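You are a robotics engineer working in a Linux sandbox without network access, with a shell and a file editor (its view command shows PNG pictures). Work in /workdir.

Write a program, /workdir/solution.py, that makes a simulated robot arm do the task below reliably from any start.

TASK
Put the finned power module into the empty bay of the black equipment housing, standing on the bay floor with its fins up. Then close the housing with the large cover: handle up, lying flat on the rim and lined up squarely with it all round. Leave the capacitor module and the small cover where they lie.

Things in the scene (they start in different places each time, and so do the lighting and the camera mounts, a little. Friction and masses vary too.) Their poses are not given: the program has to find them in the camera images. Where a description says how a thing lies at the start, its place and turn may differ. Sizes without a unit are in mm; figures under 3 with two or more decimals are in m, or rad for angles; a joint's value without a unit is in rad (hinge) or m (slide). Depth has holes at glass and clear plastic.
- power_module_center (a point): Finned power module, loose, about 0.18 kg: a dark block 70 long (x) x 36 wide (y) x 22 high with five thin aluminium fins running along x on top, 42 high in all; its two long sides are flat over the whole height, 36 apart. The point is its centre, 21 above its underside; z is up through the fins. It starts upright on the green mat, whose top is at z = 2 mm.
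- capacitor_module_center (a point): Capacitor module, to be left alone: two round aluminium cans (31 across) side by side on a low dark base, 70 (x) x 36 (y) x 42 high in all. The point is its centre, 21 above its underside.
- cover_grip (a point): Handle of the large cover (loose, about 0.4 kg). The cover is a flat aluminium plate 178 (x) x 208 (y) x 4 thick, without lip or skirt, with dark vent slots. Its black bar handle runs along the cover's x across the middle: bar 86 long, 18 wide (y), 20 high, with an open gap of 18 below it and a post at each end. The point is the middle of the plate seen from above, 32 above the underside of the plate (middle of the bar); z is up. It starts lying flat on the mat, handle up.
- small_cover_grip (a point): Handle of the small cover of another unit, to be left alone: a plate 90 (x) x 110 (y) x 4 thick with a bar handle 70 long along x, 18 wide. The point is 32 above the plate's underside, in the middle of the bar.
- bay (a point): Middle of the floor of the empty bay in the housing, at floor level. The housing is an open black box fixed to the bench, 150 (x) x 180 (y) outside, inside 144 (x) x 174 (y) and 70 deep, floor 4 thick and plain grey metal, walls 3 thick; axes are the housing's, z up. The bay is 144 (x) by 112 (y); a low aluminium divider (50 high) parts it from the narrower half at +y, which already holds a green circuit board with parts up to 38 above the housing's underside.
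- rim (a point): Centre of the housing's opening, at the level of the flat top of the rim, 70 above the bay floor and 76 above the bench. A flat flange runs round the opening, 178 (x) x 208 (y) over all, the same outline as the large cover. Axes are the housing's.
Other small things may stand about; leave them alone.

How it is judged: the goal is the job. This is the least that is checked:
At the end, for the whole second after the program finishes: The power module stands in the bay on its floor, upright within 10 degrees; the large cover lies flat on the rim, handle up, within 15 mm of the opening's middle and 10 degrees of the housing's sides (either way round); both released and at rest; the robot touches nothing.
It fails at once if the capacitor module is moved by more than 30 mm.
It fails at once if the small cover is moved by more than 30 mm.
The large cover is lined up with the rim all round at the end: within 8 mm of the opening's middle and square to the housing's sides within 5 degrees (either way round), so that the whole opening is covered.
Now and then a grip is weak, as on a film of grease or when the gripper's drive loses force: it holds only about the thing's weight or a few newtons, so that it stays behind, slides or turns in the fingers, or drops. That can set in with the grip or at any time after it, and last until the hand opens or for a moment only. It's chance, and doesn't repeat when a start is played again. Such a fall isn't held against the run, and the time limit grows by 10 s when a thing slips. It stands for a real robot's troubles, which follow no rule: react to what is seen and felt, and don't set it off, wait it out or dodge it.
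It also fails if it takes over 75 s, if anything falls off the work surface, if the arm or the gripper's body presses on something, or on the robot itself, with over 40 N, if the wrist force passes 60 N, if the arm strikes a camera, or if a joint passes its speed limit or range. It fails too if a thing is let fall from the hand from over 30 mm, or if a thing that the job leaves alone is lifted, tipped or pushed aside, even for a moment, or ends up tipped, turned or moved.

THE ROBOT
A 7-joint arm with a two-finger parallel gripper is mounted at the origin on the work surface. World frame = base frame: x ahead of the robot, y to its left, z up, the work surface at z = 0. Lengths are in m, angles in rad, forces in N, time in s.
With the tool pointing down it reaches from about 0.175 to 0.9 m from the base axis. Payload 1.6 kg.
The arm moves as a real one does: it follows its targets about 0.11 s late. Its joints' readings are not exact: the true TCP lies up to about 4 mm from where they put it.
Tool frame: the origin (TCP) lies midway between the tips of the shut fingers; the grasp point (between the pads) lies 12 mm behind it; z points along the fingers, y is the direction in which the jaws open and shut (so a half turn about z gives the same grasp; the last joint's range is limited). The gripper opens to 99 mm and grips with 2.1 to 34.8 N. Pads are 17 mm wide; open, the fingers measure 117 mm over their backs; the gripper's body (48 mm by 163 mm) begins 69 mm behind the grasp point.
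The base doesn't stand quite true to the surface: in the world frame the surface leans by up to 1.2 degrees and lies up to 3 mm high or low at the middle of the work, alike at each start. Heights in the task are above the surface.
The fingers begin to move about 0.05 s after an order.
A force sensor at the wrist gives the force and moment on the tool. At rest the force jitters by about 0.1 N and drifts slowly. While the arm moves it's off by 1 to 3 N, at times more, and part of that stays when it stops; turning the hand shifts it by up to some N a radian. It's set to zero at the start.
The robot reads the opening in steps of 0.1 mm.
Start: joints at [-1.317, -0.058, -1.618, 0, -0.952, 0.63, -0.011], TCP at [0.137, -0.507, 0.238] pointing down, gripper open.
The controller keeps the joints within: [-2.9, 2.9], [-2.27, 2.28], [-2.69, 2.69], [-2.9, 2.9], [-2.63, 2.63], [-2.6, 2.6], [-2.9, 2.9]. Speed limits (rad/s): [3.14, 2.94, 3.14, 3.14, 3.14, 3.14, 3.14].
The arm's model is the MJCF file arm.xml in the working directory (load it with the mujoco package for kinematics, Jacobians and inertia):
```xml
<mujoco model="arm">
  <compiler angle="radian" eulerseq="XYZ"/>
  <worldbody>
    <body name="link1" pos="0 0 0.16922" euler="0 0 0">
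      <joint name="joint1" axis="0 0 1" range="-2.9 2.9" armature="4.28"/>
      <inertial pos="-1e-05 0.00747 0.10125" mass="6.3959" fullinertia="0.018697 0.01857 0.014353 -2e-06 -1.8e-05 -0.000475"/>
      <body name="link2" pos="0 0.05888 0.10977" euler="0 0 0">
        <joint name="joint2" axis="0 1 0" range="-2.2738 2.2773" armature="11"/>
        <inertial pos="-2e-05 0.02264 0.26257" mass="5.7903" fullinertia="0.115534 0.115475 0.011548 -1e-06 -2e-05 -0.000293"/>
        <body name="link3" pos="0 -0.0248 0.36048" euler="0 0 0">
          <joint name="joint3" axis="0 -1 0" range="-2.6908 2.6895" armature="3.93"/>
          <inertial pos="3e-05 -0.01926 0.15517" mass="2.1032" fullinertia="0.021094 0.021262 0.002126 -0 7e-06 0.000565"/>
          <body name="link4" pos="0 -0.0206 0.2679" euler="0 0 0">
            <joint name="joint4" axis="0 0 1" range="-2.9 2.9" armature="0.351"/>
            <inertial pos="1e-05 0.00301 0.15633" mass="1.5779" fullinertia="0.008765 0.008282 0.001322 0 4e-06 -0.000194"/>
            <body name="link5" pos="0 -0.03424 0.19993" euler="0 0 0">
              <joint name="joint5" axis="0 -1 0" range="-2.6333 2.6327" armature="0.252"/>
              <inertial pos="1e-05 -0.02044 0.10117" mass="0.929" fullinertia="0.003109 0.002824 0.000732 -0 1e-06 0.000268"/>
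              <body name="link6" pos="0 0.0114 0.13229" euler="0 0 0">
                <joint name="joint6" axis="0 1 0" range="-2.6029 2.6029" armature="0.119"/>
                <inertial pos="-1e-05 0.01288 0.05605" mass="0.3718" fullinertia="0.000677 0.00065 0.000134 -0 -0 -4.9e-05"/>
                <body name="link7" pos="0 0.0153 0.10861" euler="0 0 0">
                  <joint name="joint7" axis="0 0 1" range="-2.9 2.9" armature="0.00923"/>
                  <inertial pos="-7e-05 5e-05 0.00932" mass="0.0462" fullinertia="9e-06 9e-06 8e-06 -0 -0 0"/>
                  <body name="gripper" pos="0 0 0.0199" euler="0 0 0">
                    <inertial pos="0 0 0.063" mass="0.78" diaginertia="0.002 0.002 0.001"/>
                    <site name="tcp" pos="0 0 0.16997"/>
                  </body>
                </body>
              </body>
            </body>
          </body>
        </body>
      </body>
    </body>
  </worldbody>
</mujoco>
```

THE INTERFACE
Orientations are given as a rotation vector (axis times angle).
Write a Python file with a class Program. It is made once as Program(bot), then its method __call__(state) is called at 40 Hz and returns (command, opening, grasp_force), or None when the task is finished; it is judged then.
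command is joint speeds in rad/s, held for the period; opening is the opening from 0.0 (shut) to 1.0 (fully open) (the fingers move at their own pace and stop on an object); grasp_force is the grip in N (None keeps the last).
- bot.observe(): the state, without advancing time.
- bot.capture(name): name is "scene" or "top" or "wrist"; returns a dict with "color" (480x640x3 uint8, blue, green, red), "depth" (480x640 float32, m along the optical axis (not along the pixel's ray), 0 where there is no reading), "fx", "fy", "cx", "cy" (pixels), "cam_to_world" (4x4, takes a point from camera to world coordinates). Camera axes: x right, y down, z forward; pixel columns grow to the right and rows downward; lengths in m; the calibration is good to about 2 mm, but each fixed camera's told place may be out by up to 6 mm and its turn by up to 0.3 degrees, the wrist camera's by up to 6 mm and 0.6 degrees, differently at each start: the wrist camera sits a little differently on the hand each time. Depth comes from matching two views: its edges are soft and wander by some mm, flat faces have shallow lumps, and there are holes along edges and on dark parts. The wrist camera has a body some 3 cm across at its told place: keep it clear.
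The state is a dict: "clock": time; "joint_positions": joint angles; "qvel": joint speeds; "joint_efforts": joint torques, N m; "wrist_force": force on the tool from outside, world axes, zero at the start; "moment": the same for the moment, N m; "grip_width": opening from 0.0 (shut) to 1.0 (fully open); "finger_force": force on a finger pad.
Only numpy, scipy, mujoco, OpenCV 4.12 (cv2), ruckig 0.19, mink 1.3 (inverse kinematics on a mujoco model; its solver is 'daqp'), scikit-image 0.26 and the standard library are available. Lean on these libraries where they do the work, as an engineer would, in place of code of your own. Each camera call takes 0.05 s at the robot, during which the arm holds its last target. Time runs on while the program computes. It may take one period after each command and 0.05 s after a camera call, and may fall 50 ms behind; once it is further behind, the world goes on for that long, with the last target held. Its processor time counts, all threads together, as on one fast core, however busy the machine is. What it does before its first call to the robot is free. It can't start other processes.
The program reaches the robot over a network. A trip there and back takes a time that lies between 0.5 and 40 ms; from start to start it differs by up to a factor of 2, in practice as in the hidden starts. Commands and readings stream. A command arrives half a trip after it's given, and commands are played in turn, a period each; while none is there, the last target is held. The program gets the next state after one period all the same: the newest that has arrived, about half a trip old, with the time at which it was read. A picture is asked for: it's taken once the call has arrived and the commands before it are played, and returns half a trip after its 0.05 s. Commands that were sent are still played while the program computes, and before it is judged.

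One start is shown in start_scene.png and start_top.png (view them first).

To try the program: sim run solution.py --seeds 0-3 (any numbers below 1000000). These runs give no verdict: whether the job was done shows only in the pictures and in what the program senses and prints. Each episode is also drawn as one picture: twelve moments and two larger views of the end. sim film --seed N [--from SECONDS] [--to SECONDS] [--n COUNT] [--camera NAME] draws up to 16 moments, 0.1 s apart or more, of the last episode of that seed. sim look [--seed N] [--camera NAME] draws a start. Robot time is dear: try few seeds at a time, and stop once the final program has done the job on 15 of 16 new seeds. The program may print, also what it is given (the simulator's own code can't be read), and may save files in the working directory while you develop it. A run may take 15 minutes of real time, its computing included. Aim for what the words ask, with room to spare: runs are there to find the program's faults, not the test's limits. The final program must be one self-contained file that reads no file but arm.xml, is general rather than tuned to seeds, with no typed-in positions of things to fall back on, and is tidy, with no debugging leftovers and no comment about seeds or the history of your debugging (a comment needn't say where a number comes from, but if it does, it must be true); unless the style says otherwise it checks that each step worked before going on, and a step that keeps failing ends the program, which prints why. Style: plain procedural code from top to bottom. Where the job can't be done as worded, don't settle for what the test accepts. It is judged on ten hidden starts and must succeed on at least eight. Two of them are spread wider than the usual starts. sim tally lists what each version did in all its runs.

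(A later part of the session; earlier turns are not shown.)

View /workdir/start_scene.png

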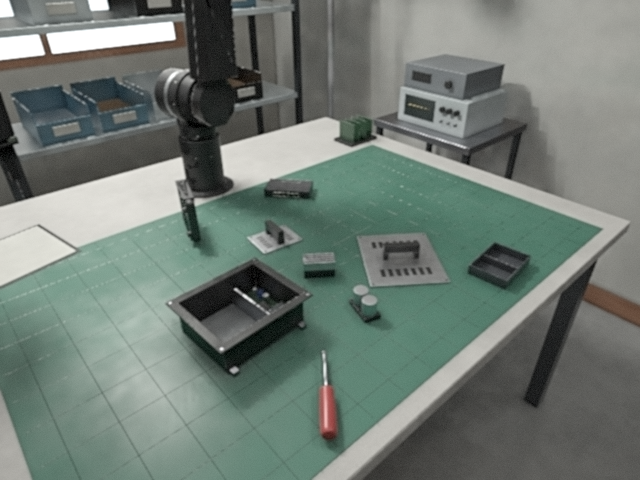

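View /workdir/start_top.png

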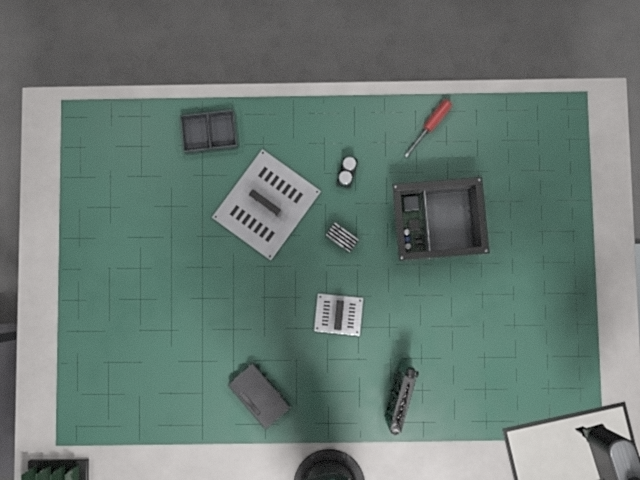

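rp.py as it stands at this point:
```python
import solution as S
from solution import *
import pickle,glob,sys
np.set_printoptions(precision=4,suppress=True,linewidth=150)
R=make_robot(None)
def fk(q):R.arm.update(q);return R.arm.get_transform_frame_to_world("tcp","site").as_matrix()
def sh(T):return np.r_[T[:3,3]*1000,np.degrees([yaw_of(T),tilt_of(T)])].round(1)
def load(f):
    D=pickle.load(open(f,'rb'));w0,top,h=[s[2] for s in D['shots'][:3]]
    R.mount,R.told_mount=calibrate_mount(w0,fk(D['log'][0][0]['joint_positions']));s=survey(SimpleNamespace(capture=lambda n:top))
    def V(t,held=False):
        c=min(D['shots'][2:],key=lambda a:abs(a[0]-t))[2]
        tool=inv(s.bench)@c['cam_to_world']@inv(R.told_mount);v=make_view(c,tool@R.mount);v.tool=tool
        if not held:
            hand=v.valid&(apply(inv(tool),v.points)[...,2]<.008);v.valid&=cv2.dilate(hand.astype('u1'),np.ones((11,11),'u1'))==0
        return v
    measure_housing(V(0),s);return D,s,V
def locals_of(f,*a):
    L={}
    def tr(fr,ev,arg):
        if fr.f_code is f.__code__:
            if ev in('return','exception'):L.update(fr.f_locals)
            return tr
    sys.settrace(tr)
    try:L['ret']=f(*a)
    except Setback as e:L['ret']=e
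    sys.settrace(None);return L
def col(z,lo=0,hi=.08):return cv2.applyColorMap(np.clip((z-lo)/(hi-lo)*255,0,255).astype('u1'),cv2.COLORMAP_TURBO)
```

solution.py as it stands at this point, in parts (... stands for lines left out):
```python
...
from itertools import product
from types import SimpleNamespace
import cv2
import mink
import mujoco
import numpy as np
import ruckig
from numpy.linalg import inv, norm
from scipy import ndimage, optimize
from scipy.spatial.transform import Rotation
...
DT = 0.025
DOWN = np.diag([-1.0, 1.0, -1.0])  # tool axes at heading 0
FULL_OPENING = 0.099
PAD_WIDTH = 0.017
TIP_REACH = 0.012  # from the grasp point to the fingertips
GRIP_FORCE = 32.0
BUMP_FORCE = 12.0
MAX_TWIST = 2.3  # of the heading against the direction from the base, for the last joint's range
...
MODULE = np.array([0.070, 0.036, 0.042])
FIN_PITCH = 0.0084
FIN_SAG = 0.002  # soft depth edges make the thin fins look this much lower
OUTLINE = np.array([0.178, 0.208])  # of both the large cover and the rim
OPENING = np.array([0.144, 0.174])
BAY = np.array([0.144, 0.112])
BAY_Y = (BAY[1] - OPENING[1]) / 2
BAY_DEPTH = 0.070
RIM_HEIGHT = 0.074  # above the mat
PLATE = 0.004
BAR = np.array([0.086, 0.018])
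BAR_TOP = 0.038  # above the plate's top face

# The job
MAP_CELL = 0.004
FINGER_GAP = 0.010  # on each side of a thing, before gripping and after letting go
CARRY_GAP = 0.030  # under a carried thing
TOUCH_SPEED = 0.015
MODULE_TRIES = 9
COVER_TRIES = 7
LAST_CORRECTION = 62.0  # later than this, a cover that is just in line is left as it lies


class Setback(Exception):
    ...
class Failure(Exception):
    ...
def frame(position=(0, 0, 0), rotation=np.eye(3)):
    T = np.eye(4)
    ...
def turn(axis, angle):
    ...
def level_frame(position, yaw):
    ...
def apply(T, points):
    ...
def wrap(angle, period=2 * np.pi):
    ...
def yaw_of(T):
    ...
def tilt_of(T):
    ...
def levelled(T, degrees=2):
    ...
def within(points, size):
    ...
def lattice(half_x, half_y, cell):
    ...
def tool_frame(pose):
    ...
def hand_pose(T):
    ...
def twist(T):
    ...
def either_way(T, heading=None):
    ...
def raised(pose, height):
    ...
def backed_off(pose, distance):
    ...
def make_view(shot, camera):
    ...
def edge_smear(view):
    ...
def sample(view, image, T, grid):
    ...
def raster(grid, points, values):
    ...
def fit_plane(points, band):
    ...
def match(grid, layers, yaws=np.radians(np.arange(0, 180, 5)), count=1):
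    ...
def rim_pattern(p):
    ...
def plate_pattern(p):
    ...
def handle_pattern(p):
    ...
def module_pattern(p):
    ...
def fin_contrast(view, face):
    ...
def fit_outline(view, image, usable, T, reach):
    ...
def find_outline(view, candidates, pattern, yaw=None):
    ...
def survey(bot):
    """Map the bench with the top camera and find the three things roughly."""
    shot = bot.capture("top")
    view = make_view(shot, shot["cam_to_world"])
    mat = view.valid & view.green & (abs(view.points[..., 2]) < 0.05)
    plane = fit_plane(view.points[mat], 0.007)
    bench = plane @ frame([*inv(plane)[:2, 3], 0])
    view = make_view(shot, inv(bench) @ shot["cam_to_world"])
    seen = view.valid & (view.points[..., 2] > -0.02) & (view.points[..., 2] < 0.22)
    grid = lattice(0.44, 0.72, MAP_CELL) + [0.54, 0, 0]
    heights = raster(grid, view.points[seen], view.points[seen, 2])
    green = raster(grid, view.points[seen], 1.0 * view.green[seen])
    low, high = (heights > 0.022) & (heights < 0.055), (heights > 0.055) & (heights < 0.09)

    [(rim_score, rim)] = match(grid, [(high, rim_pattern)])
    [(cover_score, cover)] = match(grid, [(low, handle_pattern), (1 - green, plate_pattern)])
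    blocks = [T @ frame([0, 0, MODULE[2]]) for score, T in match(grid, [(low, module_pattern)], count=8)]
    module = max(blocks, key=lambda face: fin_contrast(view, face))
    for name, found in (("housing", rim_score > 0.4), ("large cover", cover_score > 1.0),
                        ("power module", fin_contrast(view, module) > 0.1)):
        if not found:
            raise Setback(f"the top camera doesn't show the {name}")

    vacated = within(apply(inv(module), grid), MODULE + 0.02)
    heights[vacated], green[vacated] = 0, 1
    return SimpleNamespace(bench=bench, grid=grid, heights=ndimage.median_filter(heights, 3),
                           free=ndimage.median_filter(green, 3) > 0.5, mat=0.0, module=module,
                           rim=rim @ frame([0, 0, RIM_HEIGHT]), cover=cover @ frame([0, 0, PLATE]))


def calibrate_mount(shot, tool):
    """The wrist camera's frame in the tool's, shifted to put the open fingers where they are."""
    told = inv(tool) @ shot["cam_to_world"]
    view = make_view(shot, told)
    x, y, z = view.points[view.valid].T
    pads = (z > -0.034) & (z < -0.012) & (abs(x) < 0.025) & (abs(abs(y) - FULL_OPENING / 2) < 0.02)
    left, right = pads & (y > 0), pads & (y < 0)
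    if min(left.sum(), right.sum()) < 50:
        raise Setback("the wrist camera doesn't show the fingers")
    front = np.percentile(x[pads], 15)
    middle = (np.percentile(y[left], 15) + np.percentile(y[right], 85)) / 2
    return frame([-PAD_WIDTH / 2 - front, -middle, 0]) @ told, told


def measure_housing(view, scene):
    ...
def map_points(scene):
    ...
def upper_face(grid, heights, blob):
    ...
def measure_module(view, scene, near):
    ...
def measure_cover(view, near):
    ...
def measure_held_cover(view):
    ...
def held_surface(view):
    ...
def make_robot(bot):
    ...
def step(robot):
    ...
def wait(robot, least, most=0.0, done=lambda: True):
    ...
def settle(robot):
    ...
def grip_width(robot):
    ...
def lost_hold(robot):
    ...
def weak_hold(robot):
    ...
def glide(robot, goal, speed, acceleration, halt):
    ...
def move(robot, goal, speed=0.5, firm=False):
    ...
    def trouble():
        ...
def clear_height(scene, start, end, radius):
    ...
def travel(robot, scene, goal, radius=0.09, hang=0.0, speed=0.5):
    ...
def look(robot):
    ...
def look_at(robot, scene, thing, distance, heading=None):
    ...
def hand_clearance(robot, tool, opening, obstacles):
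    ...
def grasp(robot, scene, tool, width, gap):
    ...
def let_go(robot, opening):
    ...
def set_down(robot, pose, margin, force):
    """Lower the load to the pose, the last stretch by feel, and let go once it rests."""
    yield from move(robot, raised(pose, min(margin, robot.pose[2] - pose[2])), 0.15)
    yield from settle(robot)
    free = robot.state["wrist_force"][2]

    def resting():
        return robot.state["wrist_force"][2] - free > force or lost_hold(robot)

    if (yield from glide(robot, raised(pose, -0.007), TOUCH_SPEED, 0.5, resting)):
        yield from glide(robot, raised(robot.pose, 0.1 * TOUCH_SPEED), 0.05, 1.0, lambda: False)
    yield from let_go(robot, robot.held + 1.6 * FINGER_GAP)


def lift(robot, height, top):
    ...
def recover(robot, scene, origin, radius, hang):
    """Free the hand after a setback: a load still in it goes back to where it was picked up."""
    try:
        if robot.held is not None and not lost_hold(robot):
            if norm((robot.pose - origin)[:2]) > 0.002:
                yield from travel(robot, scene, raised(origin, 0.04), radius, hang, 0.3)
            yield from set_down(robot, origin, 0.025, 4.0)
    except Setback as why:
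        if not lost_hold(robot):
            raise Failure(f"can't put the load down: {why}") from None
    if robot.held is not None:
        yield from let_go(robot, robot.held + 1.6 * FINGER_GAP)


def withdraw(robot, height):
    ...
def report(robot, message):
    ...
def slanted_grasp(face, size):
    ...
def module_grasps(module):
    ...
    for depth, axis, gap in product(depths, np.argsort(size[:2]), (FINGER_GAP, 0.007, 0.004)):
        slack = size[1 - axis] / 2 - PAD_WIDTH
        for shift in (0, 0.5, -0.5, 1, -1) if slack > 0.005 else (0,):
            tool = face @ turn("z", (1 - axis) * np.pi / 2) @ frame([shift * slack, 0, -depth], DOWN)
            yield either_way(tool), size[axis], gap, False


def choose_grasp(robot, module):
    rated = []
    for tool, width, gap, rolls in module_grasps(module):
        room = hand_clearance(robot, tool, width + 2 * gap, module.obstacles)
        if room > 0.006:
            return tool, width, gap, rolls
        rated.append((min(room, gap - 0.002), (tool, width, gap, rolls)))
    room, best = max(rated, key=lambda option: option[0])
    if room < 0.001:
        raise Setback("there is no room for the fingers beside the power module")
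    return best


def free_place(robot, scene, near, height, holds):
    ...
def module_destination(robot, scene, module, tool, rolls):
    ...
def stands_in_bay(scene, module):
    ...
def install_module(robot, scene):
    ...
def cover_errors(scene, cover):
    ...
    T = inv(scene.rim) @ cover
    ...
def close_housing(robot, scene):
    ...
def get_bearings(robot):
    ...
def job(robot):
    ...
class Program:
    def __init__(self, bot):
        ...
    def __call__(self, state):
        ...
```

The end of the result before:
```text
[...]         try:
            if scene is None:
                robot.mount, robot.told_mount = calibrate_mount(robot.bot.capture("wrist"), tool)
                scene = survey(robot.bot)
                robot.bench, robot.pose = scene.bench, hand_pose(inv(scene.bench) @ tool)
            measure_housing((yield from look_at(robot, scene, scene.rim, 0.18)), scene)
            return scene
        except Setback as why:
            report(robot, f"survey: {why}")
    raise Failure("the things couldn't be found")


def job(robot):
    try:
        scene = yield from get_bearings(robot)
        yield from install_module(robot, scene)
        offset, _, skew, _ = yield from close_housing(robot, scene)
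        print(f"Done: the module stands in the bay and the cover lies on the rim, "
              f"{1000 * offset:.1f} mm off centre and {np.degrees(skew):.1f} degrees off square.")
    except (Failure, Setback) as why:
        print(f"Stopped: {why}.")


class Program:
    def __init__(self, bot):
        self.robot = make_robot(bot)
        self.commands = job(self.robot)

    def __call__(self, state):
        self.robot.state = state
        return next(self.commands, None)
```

```bash
cd /workdir; cat > t11.py <<'E'
from rp import *
seen=set()
for f in sorted(glob.glob('data/r*.pkl'))+sorted(glob.glob('data/g*.pkl')):
    D=pickle.load(open(f,'rb'));top=D['shots'][1][2] if 'shots' in D else D['top'];k=tuple(top['cam_to_world'][:3,3].round(4))
    if k in seen: continue
    seen.add(k)
    L=locals_of(survey,SimpleNamespace(capture=lambda n:top))
    c=sorted([(round(float(fin_contrast(L['view'],T@frame([0,0,.042]))),2),round(float(sc),2),round(float(norm((T-L['module'])[:2,3])),3)) for sc,T in match(L['grid'],[(L['low'],module_pattern)],count=8)])[::-1]
    print(c[:4],min(a[1] for a in c))
E
python t11.py
```

```text
[(0.4, 0.92, 0.0), (0.03, 0.67, 0.261), (0.03, 0.55, 0.307), (0.03, 0.49, 0.113)] 0.48
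[(0.31, 0.87, 0.0), (0.08, 0.52, 0.246), (0.05, 0.42, 0.499), (0.04, 0.6, 0.339)] 0.42
[(0.4, 0.65, 0.0), (0.08, 0.42, 0.349), (0.07, 0.56, 0.27), (0.06, 0.65, 0.34)] 0.37
[(0.34, 0.95, 0.0), (0.07, 0.55, 0.152), (0.06, 0.56, 0.235), (0.02, 0.74, 0.459)] 0.51
[(0.41, 0.83, 0.0), (0.04, 0.53, 0.33), (0.03, 0.82, 0.225), (0.03, 0.45, 0.209)] 0.45
[(0.33, 0.74, 0.0), (0.05, 0.58, 0.386), (0.05, 0.49, 0.139), (0.02, 0.58, 0.256)] 0.49
[(0.38, 0.8, 0.0), (0.04, 0.64, 0.228), (0.03, 0.46, 0.288), (0.02, 0.47, 0.22)] 0.46
[(0.38, 0.84, 0.0), (0.08, 0.67, 0.195), (0.06, 0.52, 0.139), (0.06, 0.46, 0.469)] 0.42
[(0.37, 0.76, 0.0), (0.05, 0.59, 0.397), (0.05, 0.49, 0.16), (0.02, 0.68, 0.243)] 0.49
[(0.37, 0.77, 0.0), (0.27, 0.41, 0.031), (0.07, 0.52, 0.143), (0.06, 0.47, 0.337)] 0.41
[(0.36, 0.82, 0.0), (0.04, 0.68, 0.179), (0.04, 0.64, 0.395), (0.04, 0.63, 0.12)] 0.42
[(0.4, 0.85, 0.0), (0.04, 0.69, 0.287), (0.04, 0.67, 0.358), (0.03, 0.48, 0.193)] 0.48
[(0.4, 0.89, 0.0), (0.07, 0.53, 0.325), (0.05, 0.59, 0.14), (0.02, 0.61, 0.147)] 0.48
[(0.4, 0.78, 0.0), (0.08, 0.43, 0.24), (0.05, 0.57, 0.187), (0.03, 0.78, 0.401)] 0.43
```

```bash
cd /workdir; python - <<'E'
s=open('solution.py').read()
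def rep(a,b,n=1):
    global s
    assert s.count(a)==n,a
    s=s.replace(a,b)
rep('''    blocks = [T @ frame([0, 0, MODULE[2]]) for score, T in match(grid, [(low, module_pattern)], count=8)]
    module = max(blocks, key=lambda face: fin_contrast(view, face))
''','''    blocks = [(score, T @ frame([0, 0, MODULE[2]])) for score, T in match(grid, [(low, module_pattern)], count=12)]
    _, module = max(blocks, key=lambda block: block[0] * fin_contrast(view, block[1]))
''')
rep("(heights > 0.022) & (heights < 0.055)","(heights > 0.019) & (heights < 0.055)")
rep("FINGER_GAP = 0.010  # on each side of a thing, before gripping and after letting go\n","FINGER_GAP = 0.010  # on each side of a thing, before gripping\nRELEASE = 0.016  # how much the jaws open to let go\n")
rep("1.6 * FINGER_GAP","RELEASE",2)
rep('''def choose_grasp(robot, module):
''','''def choose_grasp(robot, module):
    """The first grasp with ample room for the hand, or else the one with the most."""
''')
rep('''        yield from glide(robot, raised(robot.pose, 0.1 * TOUCH_SPEED), 0.05, 1.0, lambda: False)
''','''        overrun = 0.1 * TOUCH_SPEED  # the target runs about 0.1 s ahead of the arm
        yield from glide(robot, raised(robot.pose, overrun), 0.05, 1.0, lambda: False)
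''')
rep('''    """The wrist camera's frame in the tool's, shifted to put the open fingers where they are."""''','''    """The wrist camera's frame in the tool's: corrected by where it sees the open fingers, and as told."""''')
open('solution.py','w').write(s)
E
sed -i "s/for sc,T in match/for sc,T in match/" t11.py; python t11.py | cut -c1-42; sim run solution.py --seeds 100-107
```

```text
[(0.4, 0.97, 0.0), (0.08, 0.54, 0.331), (0
[(0.32, 0.86, 0.0), (0.09, 0.57, 0.246), (
[(0.4, 0.81, 0.0), (0.08, 0.64, 0.274), (0
[(0.34, 0.98, 0.0), (0.06, 0.62, 0.235), (
[(0.41, 0.9, 0.0), (0.04, 0.57, 0.328), (0
[(0.33, 0.83, 0.0), (0.05, 0.62, 0.386), (
[(0.38, 0.86, 0.0), (0.05, 0.5, 0.137), (0
[(0.38, 0.89, 0.0), (0.07, 0.58, 0.138), (
[(0.37, 0.86, 0.0), (0.24, 0.5, 0.236), (0
[(0.38, 0.83, 0.0), (0.08, 0.49, 0.341), (
[(0.36, 0.91, 0.0), (0.05, 0.68, 0.403), (
[(0.4, 0.93, 0.0), (0.04, 0.74, 0.287), (0
[(0.4, 0.94, 0.0), (0.07, 0.59, 0.325), (0
[(0.4, 0.87, 0.0), (0.07, 0.47, 0.243), (0
seed 100: ran (29.12 s, 0.86 s of it while the program computed)
  peaks (forces smoothed over 0.04 s; joint_speed as a share of its limit): {'wrist_N': 14.55, 'joint_speed': 0.5}
  printed:
    Done: the module stands in the bay and the cover lies on the rim, 1.3 mm off centre and 0.1 degrees off square.
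seed 101: ran (27.9 s, 0.98 s of it while the program computed)
  peaks (forces smoothed over 0.04 s; joint_speed as a share of its limit): {'wrist_N': 14.24, 'joint_speed': 0.47}
  printed:
    Done: the module stands in the bay and the cover lies on the rim, 0.3 mm off centre and 0.2 degrees off square.
seed 102: ran (28.47 s, 0.73 s of it while the program computed)
  peaks (forces smoothed over 0.04 s; joint_speed as a share of its limit): {'wrist_N': 12.31, 'joint_speed': 0.47}
  printed:
    Done: the module stands in the bay and the cover lies on the rim, 1.2 mm off centre and 0.0 degrees off square.
seed 103: ran (27.01 s, 0.9 s of it while the program computed)
  peaks (forces smoothed over 0.04 s; joint_speed as a share of its limit): {'wrist_N': 14.67, 'joint_speed': 0.64}
  printed:
    Done: the module stands in the bay and the cover lies on the rim, 1.1 mm off centre and 0.0 degrees off square.
seed 104: ran (27.67 s, 0.97 s of it while the program computed)
  peaks (forces smoothed over 0.04 s; joint_speed as a share of its limit): {'wrist_N': 11.27, 'joint_speed': 0.57}
  printed:
    Done: the module stands in the bay and the cover lies on the rim, 1.3 mm off centre and 0.0 degrees off square.
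seed 105: ran (32.87 s, 0.93 s of it while the program computed)
  peaks (forces smoothed over 0.04 s; joint_speed as a share of its limit): {'wrist_N': 7.09, 'joint_speed': 0.53}
  printed:
    18.2 s: large cover: the grip lost its force
    Done: the module stands in the bay and the cover lies on the rim, 0.3 mm off centre and 0.1 degrees off square.
seed 106: ran (26.74 s, 0.67 s of it while the program computed)
  peaks (forces smoothed over 0.04 s; joint_speed as a share of its limit): {'wrist_N': 8.31, 'joint_speed': 0.63}
  printed:
    Done: the module stands in the bay and the cover lies on the rim, 0.4 mm off centre and 0.0 degrees off square.
seed 107: ran (28.37 s, 0.96 s of it while the program computed)
  peaks (forces smoothed over 0.04 s; joint_speed as a share of its limit): {'wrist_N': 9.37, 'joint_speed': 0.74}
  printed:
    Done: the module stands in the bay and the cover lies on the rim, 1.3 mm off centre and 0.1 degrees off square.
seed 100 drawn, picture: /workdir/pics/film_37_100.png
seed 101 drawn, picture: /workdir/pics/film_37_101.png
seed 102 drawn, picture: /workdir/pics/film_37_102.png
seed 103 drawn, picture: /workdir/pics/film_37_103.png
seed 104 drawn, picture: /workdir/pics/film_37_104.png
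seed 105 drawn, picture: /workdir/pics/film_37_105.png
seed 106 drawn, picture: /workdir/pics/film_37_106.png
seed 107 drawn, picture: /workdir/pics/film_37_107.png
8 run
```

```bash
cd /workdir; sim run solution.py --seeds 108-115 | grep -v drawn; python - <<'E'
import cv2,glob,numpy as np
ims=[]
for k in range(100,116):
    im=cv2.imread(sorted(glob.glob(f'pics/film_*_{k}.png'))[-1])[675:]
    im=cv2.resize(im,(960,360));cv2.putText(im,str(k),(420,30),0,.9,(0,255,255),2);ims.append(im)
for n in(0,1):cv2.imwrite(f'm{n}.png',np.vstack([np.hstack(ims[i:i+2]) for i in range(8*n,8*n+8,2)]))
E
```

View /workdir/m0.png

View /workdir/m1.png

```text
seed 108: ran (27.71 s, 0.82 s of it while the program computed)
  peaks (forces smoothed over 0.04 s; joint_speed as a share of its limit): {'wrist_N': 10.35, 'joint_speed': 0.39}
  printed:
    Done: the module stands in the bay and the cover lies on the rim, 0.9 mm off centre and 0.0 degrees off square.
seed 109: ran (28.37 s, 0.77 s of it while the program computed)
  peaks (forces smoothed over 0.04 s; joint_speed as a share of its limit): {'wrist_N': 11.29, 'joint_speed': 0.74}
  printed:
    Done: the module stands in the bay and the cover lies on the rim, 2.1 mm off centre and 0.0 degrees off square.
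seed 110: ran (31.54 s, 0.83 s of it while the program computed)
  peaks (forces smoothed over 0.04 s; joint_speed as a share of its limit): {'wrist_N': 11.46, 'joint_speed': 0.74}
  printed:
    Done: the module stands in the bay and the cover lies on the rim, 1.2 mm off centre and 0.1 degrees off square.
seed 111: ran (28.57 s, 0.82 s of it while the program computed)
  peaks (forces smoothed over 0.04 s; joint_speed as a share of its limit): {'wrist_N': 10.41, 'joint_speed': 0.74}
  printed:
    Done: the module stands in the bay and the cover lies on the rim, 1.0 mm off centre and 0.1 degrees off square.
seed 112: ran (27.12 s, 0.74 s of it while the program computed)
  peaks (forces smoothed over 0.04 s; joint_speed as a share of its limit): {'wrist_N': 6.8, 'joint_speed': 0.52}
  printed:
    Done: the module stands in the bay and the cover lies on the rim, 0.6 mm off centre and 0.1 degrees off square.
seed 113: ran (28.13 s, 0.97 s of it while the program computed)
  peaks (forces smoothed over 0.04 s; joint_speed as a share of its limit): {'wrist_N': 10.6, 'joint_speed': 0.61}
  printed:
    Done: the module stands in the bay and the cover lies on the rim, 2.3 mm off centre and 0.1 degrees off square.
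seed 114: ran (27.57 s, 0.71 s of it while the program computed)
  peaks (forces smoothed over 0.04 s; joint_speed as a share of its limit): {'wrist_N': 10.12, 'joint_speed': 0.36}
  printed:
    Done: the module stands in the bay and the cover lies on the rim, 1.1 mm off centre and 0.1 degrees off square.
seed 115: ran (28.84 s, 0.55 s of it while the program computed)
  peaks (forces smoothed over 0.04 s; joint_speed as a share of its limit): {'wrist_N': 13.88, 'joint_speed': 0.51}
  printed:
    Done: the module stands in the bay and the cover lies on the rim, 1.8 mm off centre and 0.1 degrees off square.
8 run
```

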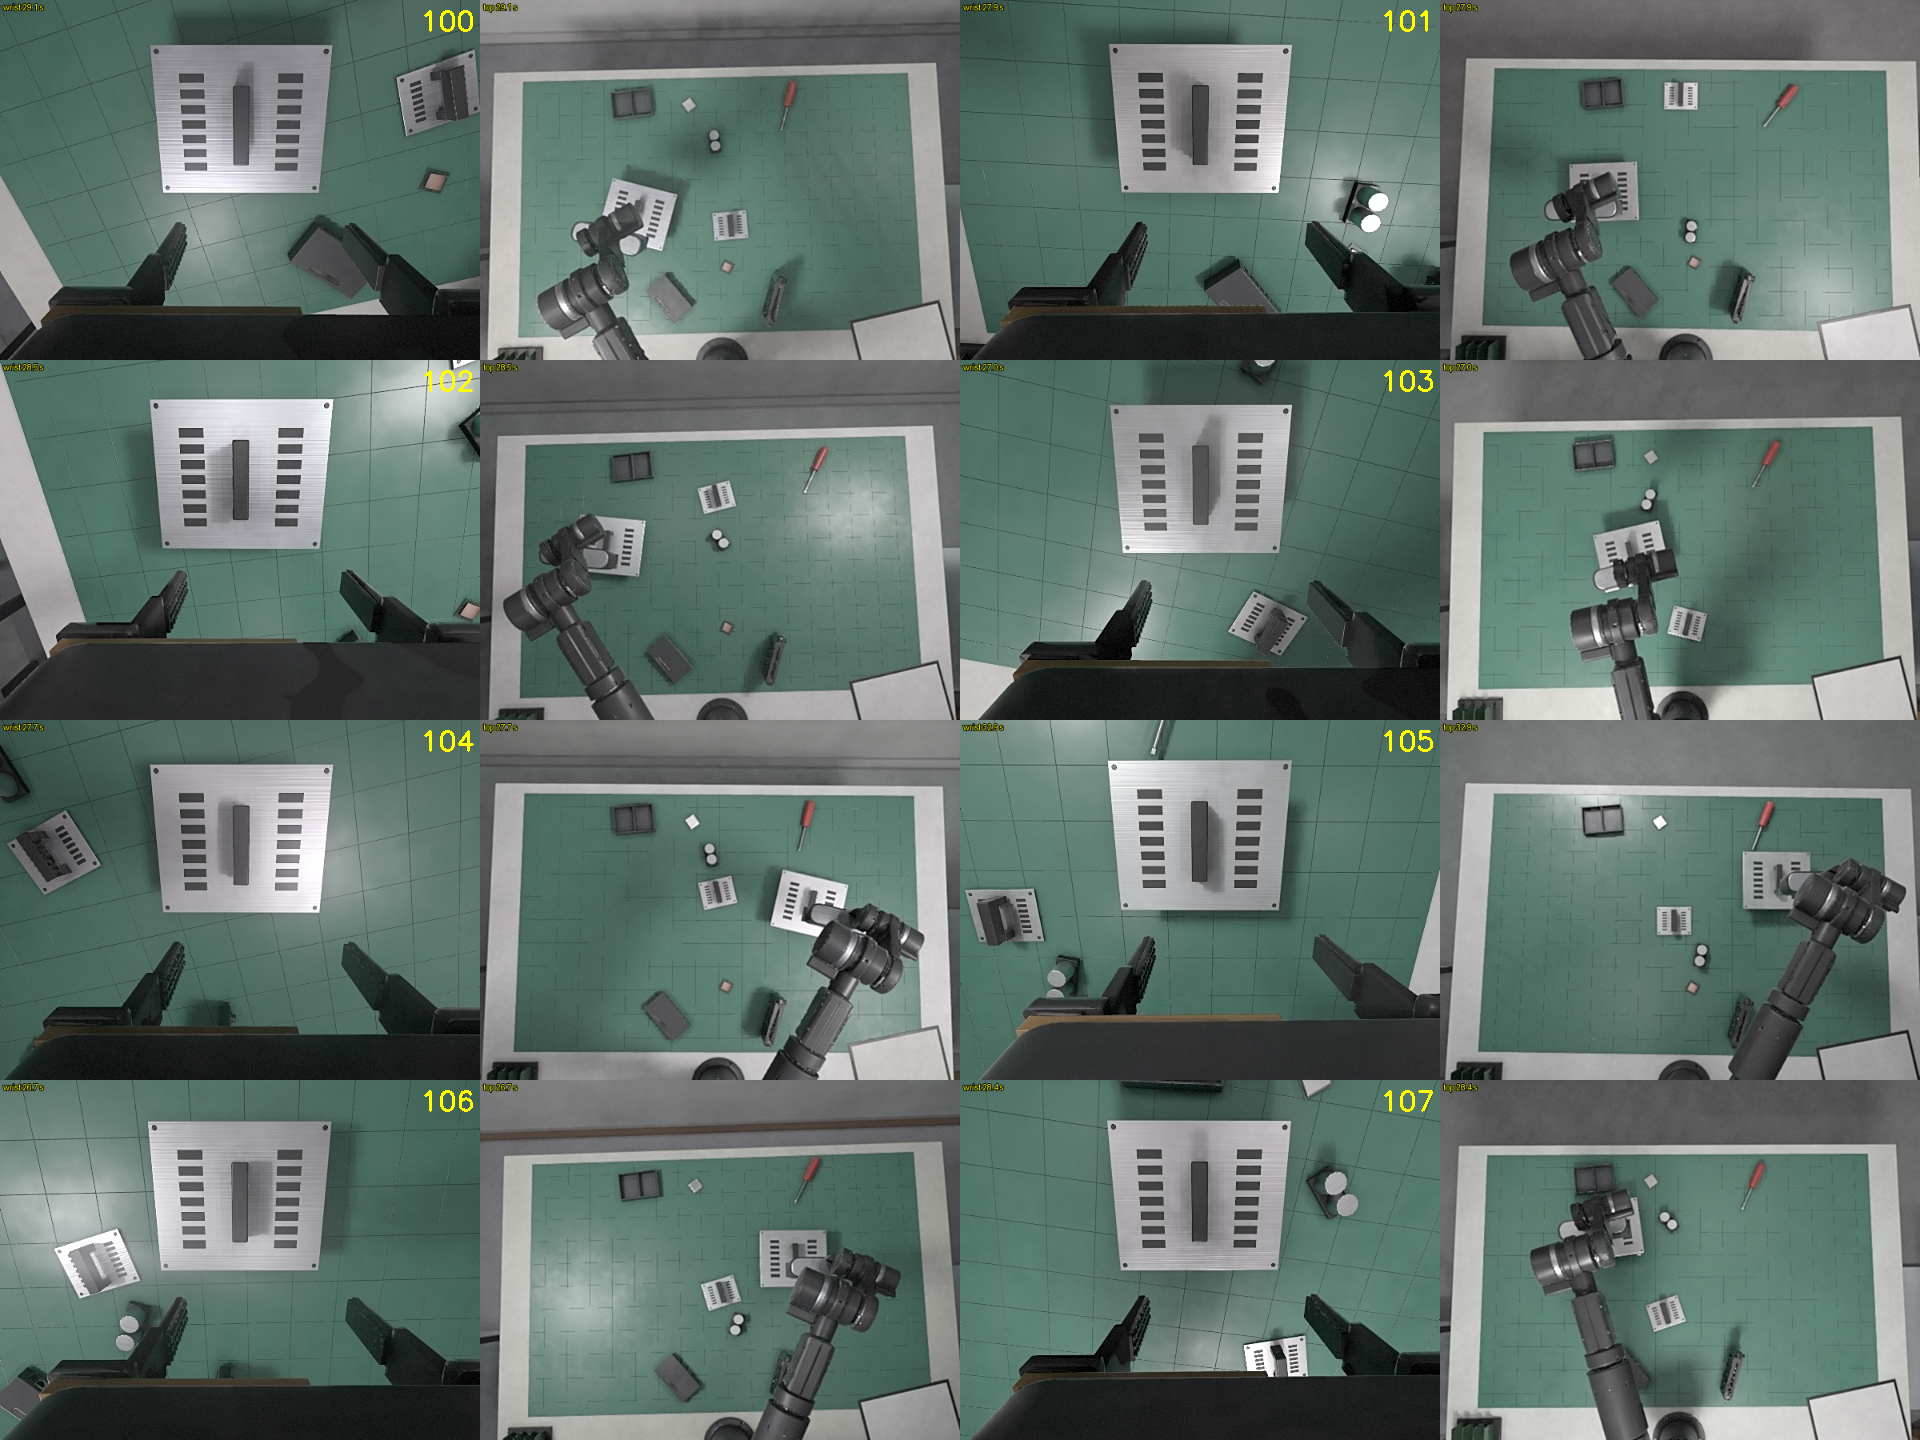

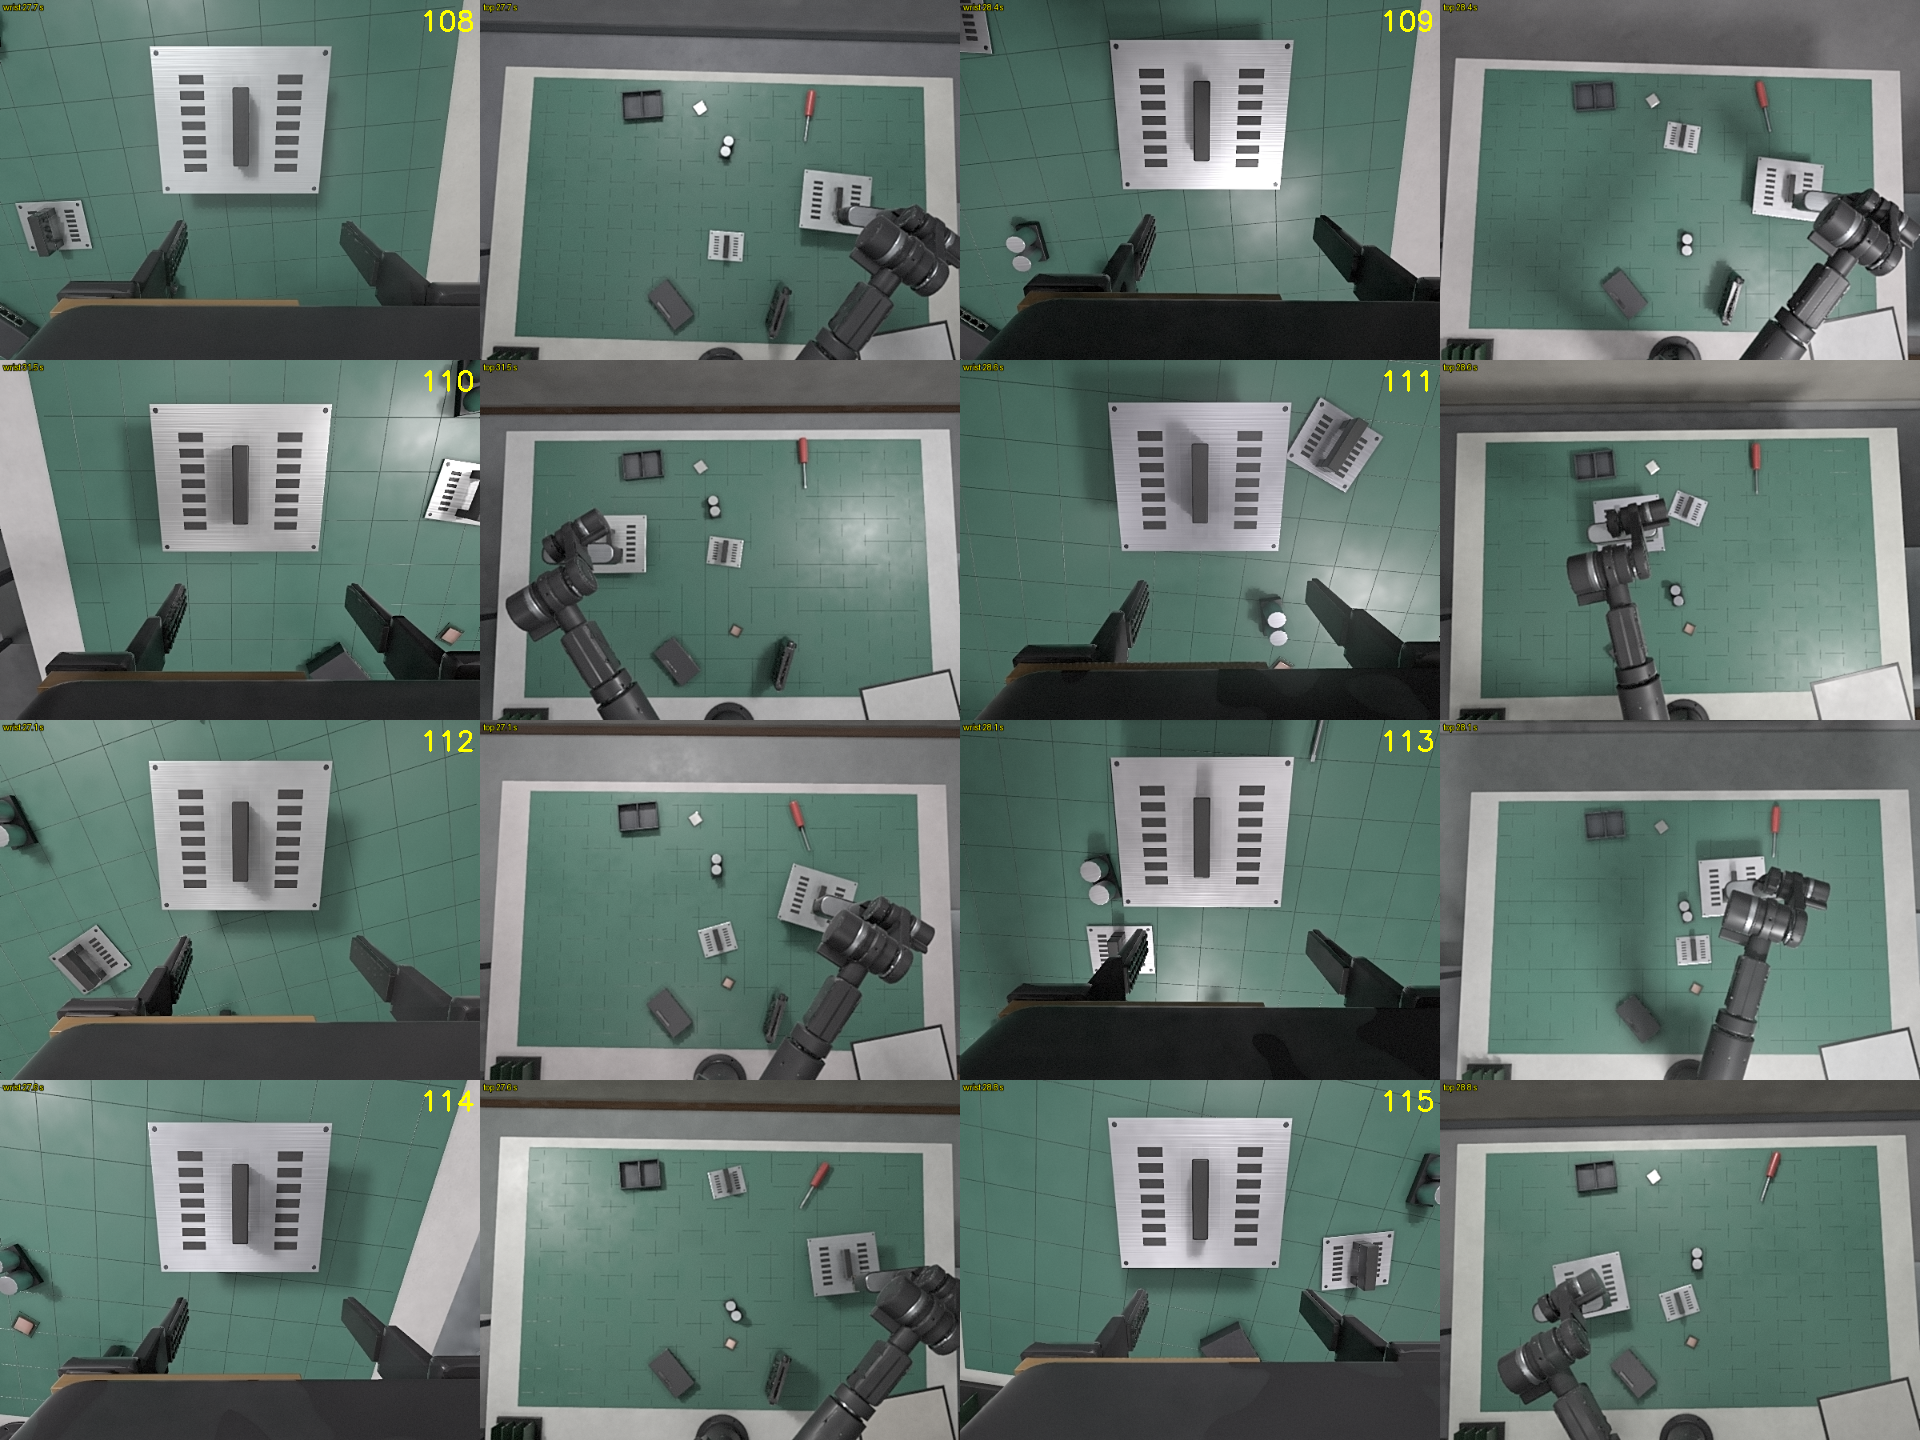

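```bash
cd /workdir; sim tally | tail -25; mkdir -p /tmp/dev; for f in *; do case $f in solution.py|arm.xml|pics|start_scene.png|start_top.png) ;; *) mv $f /tmp/dev/;; esac; done; ls; grep -nE "seed|debug|pickle|open\(" solution.py
```

```text
version 1, grab.py: 6 runs, on seeds 0-5; peak wrist force 0 N, highest fall 0 mm, largest shift of a thing to be left alone 0 mm
version 2, col.py: 3 runs, on seeds 2-4; peak wrist force 2 N, highest fall 0 mm, largest shift of a thing to be left alone 0 mm
version 3, dbg.py: 2 runs, on seeds 0-1; peak wrist force 1 N, highest fall 0 mm, largest shift of a thing to be left alone 0 mm
version 4, dbg.py: 2 runs, on seeds 0-1; peak wrist force 11 N, highest fall 0 mm, largest shift of a thing to be left alone 0 mm
version 5, dbg.py: 6 runs, on seeds 6-11; peak wrist force 14 N, highest fall 1 mm, largest shift of a thing to be left alone 0 mm
version 6, inj.py: 2 runs, on seeds 7-8; peak wrist force 11 N, highest fall 49 mm, largest shift of a thing to be left alone 74 mm
version 7, inj.py: 4 runs, on seeds 7,9-11; peak wrist force 37 N, highest fall 73 mm, largest shift of a thing to be left alone 18 mm
version 8, inj.py: 4 runs, on seeds 10-13; peak wrist force 35 N, highest fall 80 mm, largest shift of a thing to be left alone 0 mm
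version 9, solution.py as it stands: 16 runs, on seeds 100-115; peak wrist force 15 N, highest fall 0 mm, largest shift of a thing to be left alone 0 mm
arm.xml
pics
solution.py
start_scene.png
start_top.png
```

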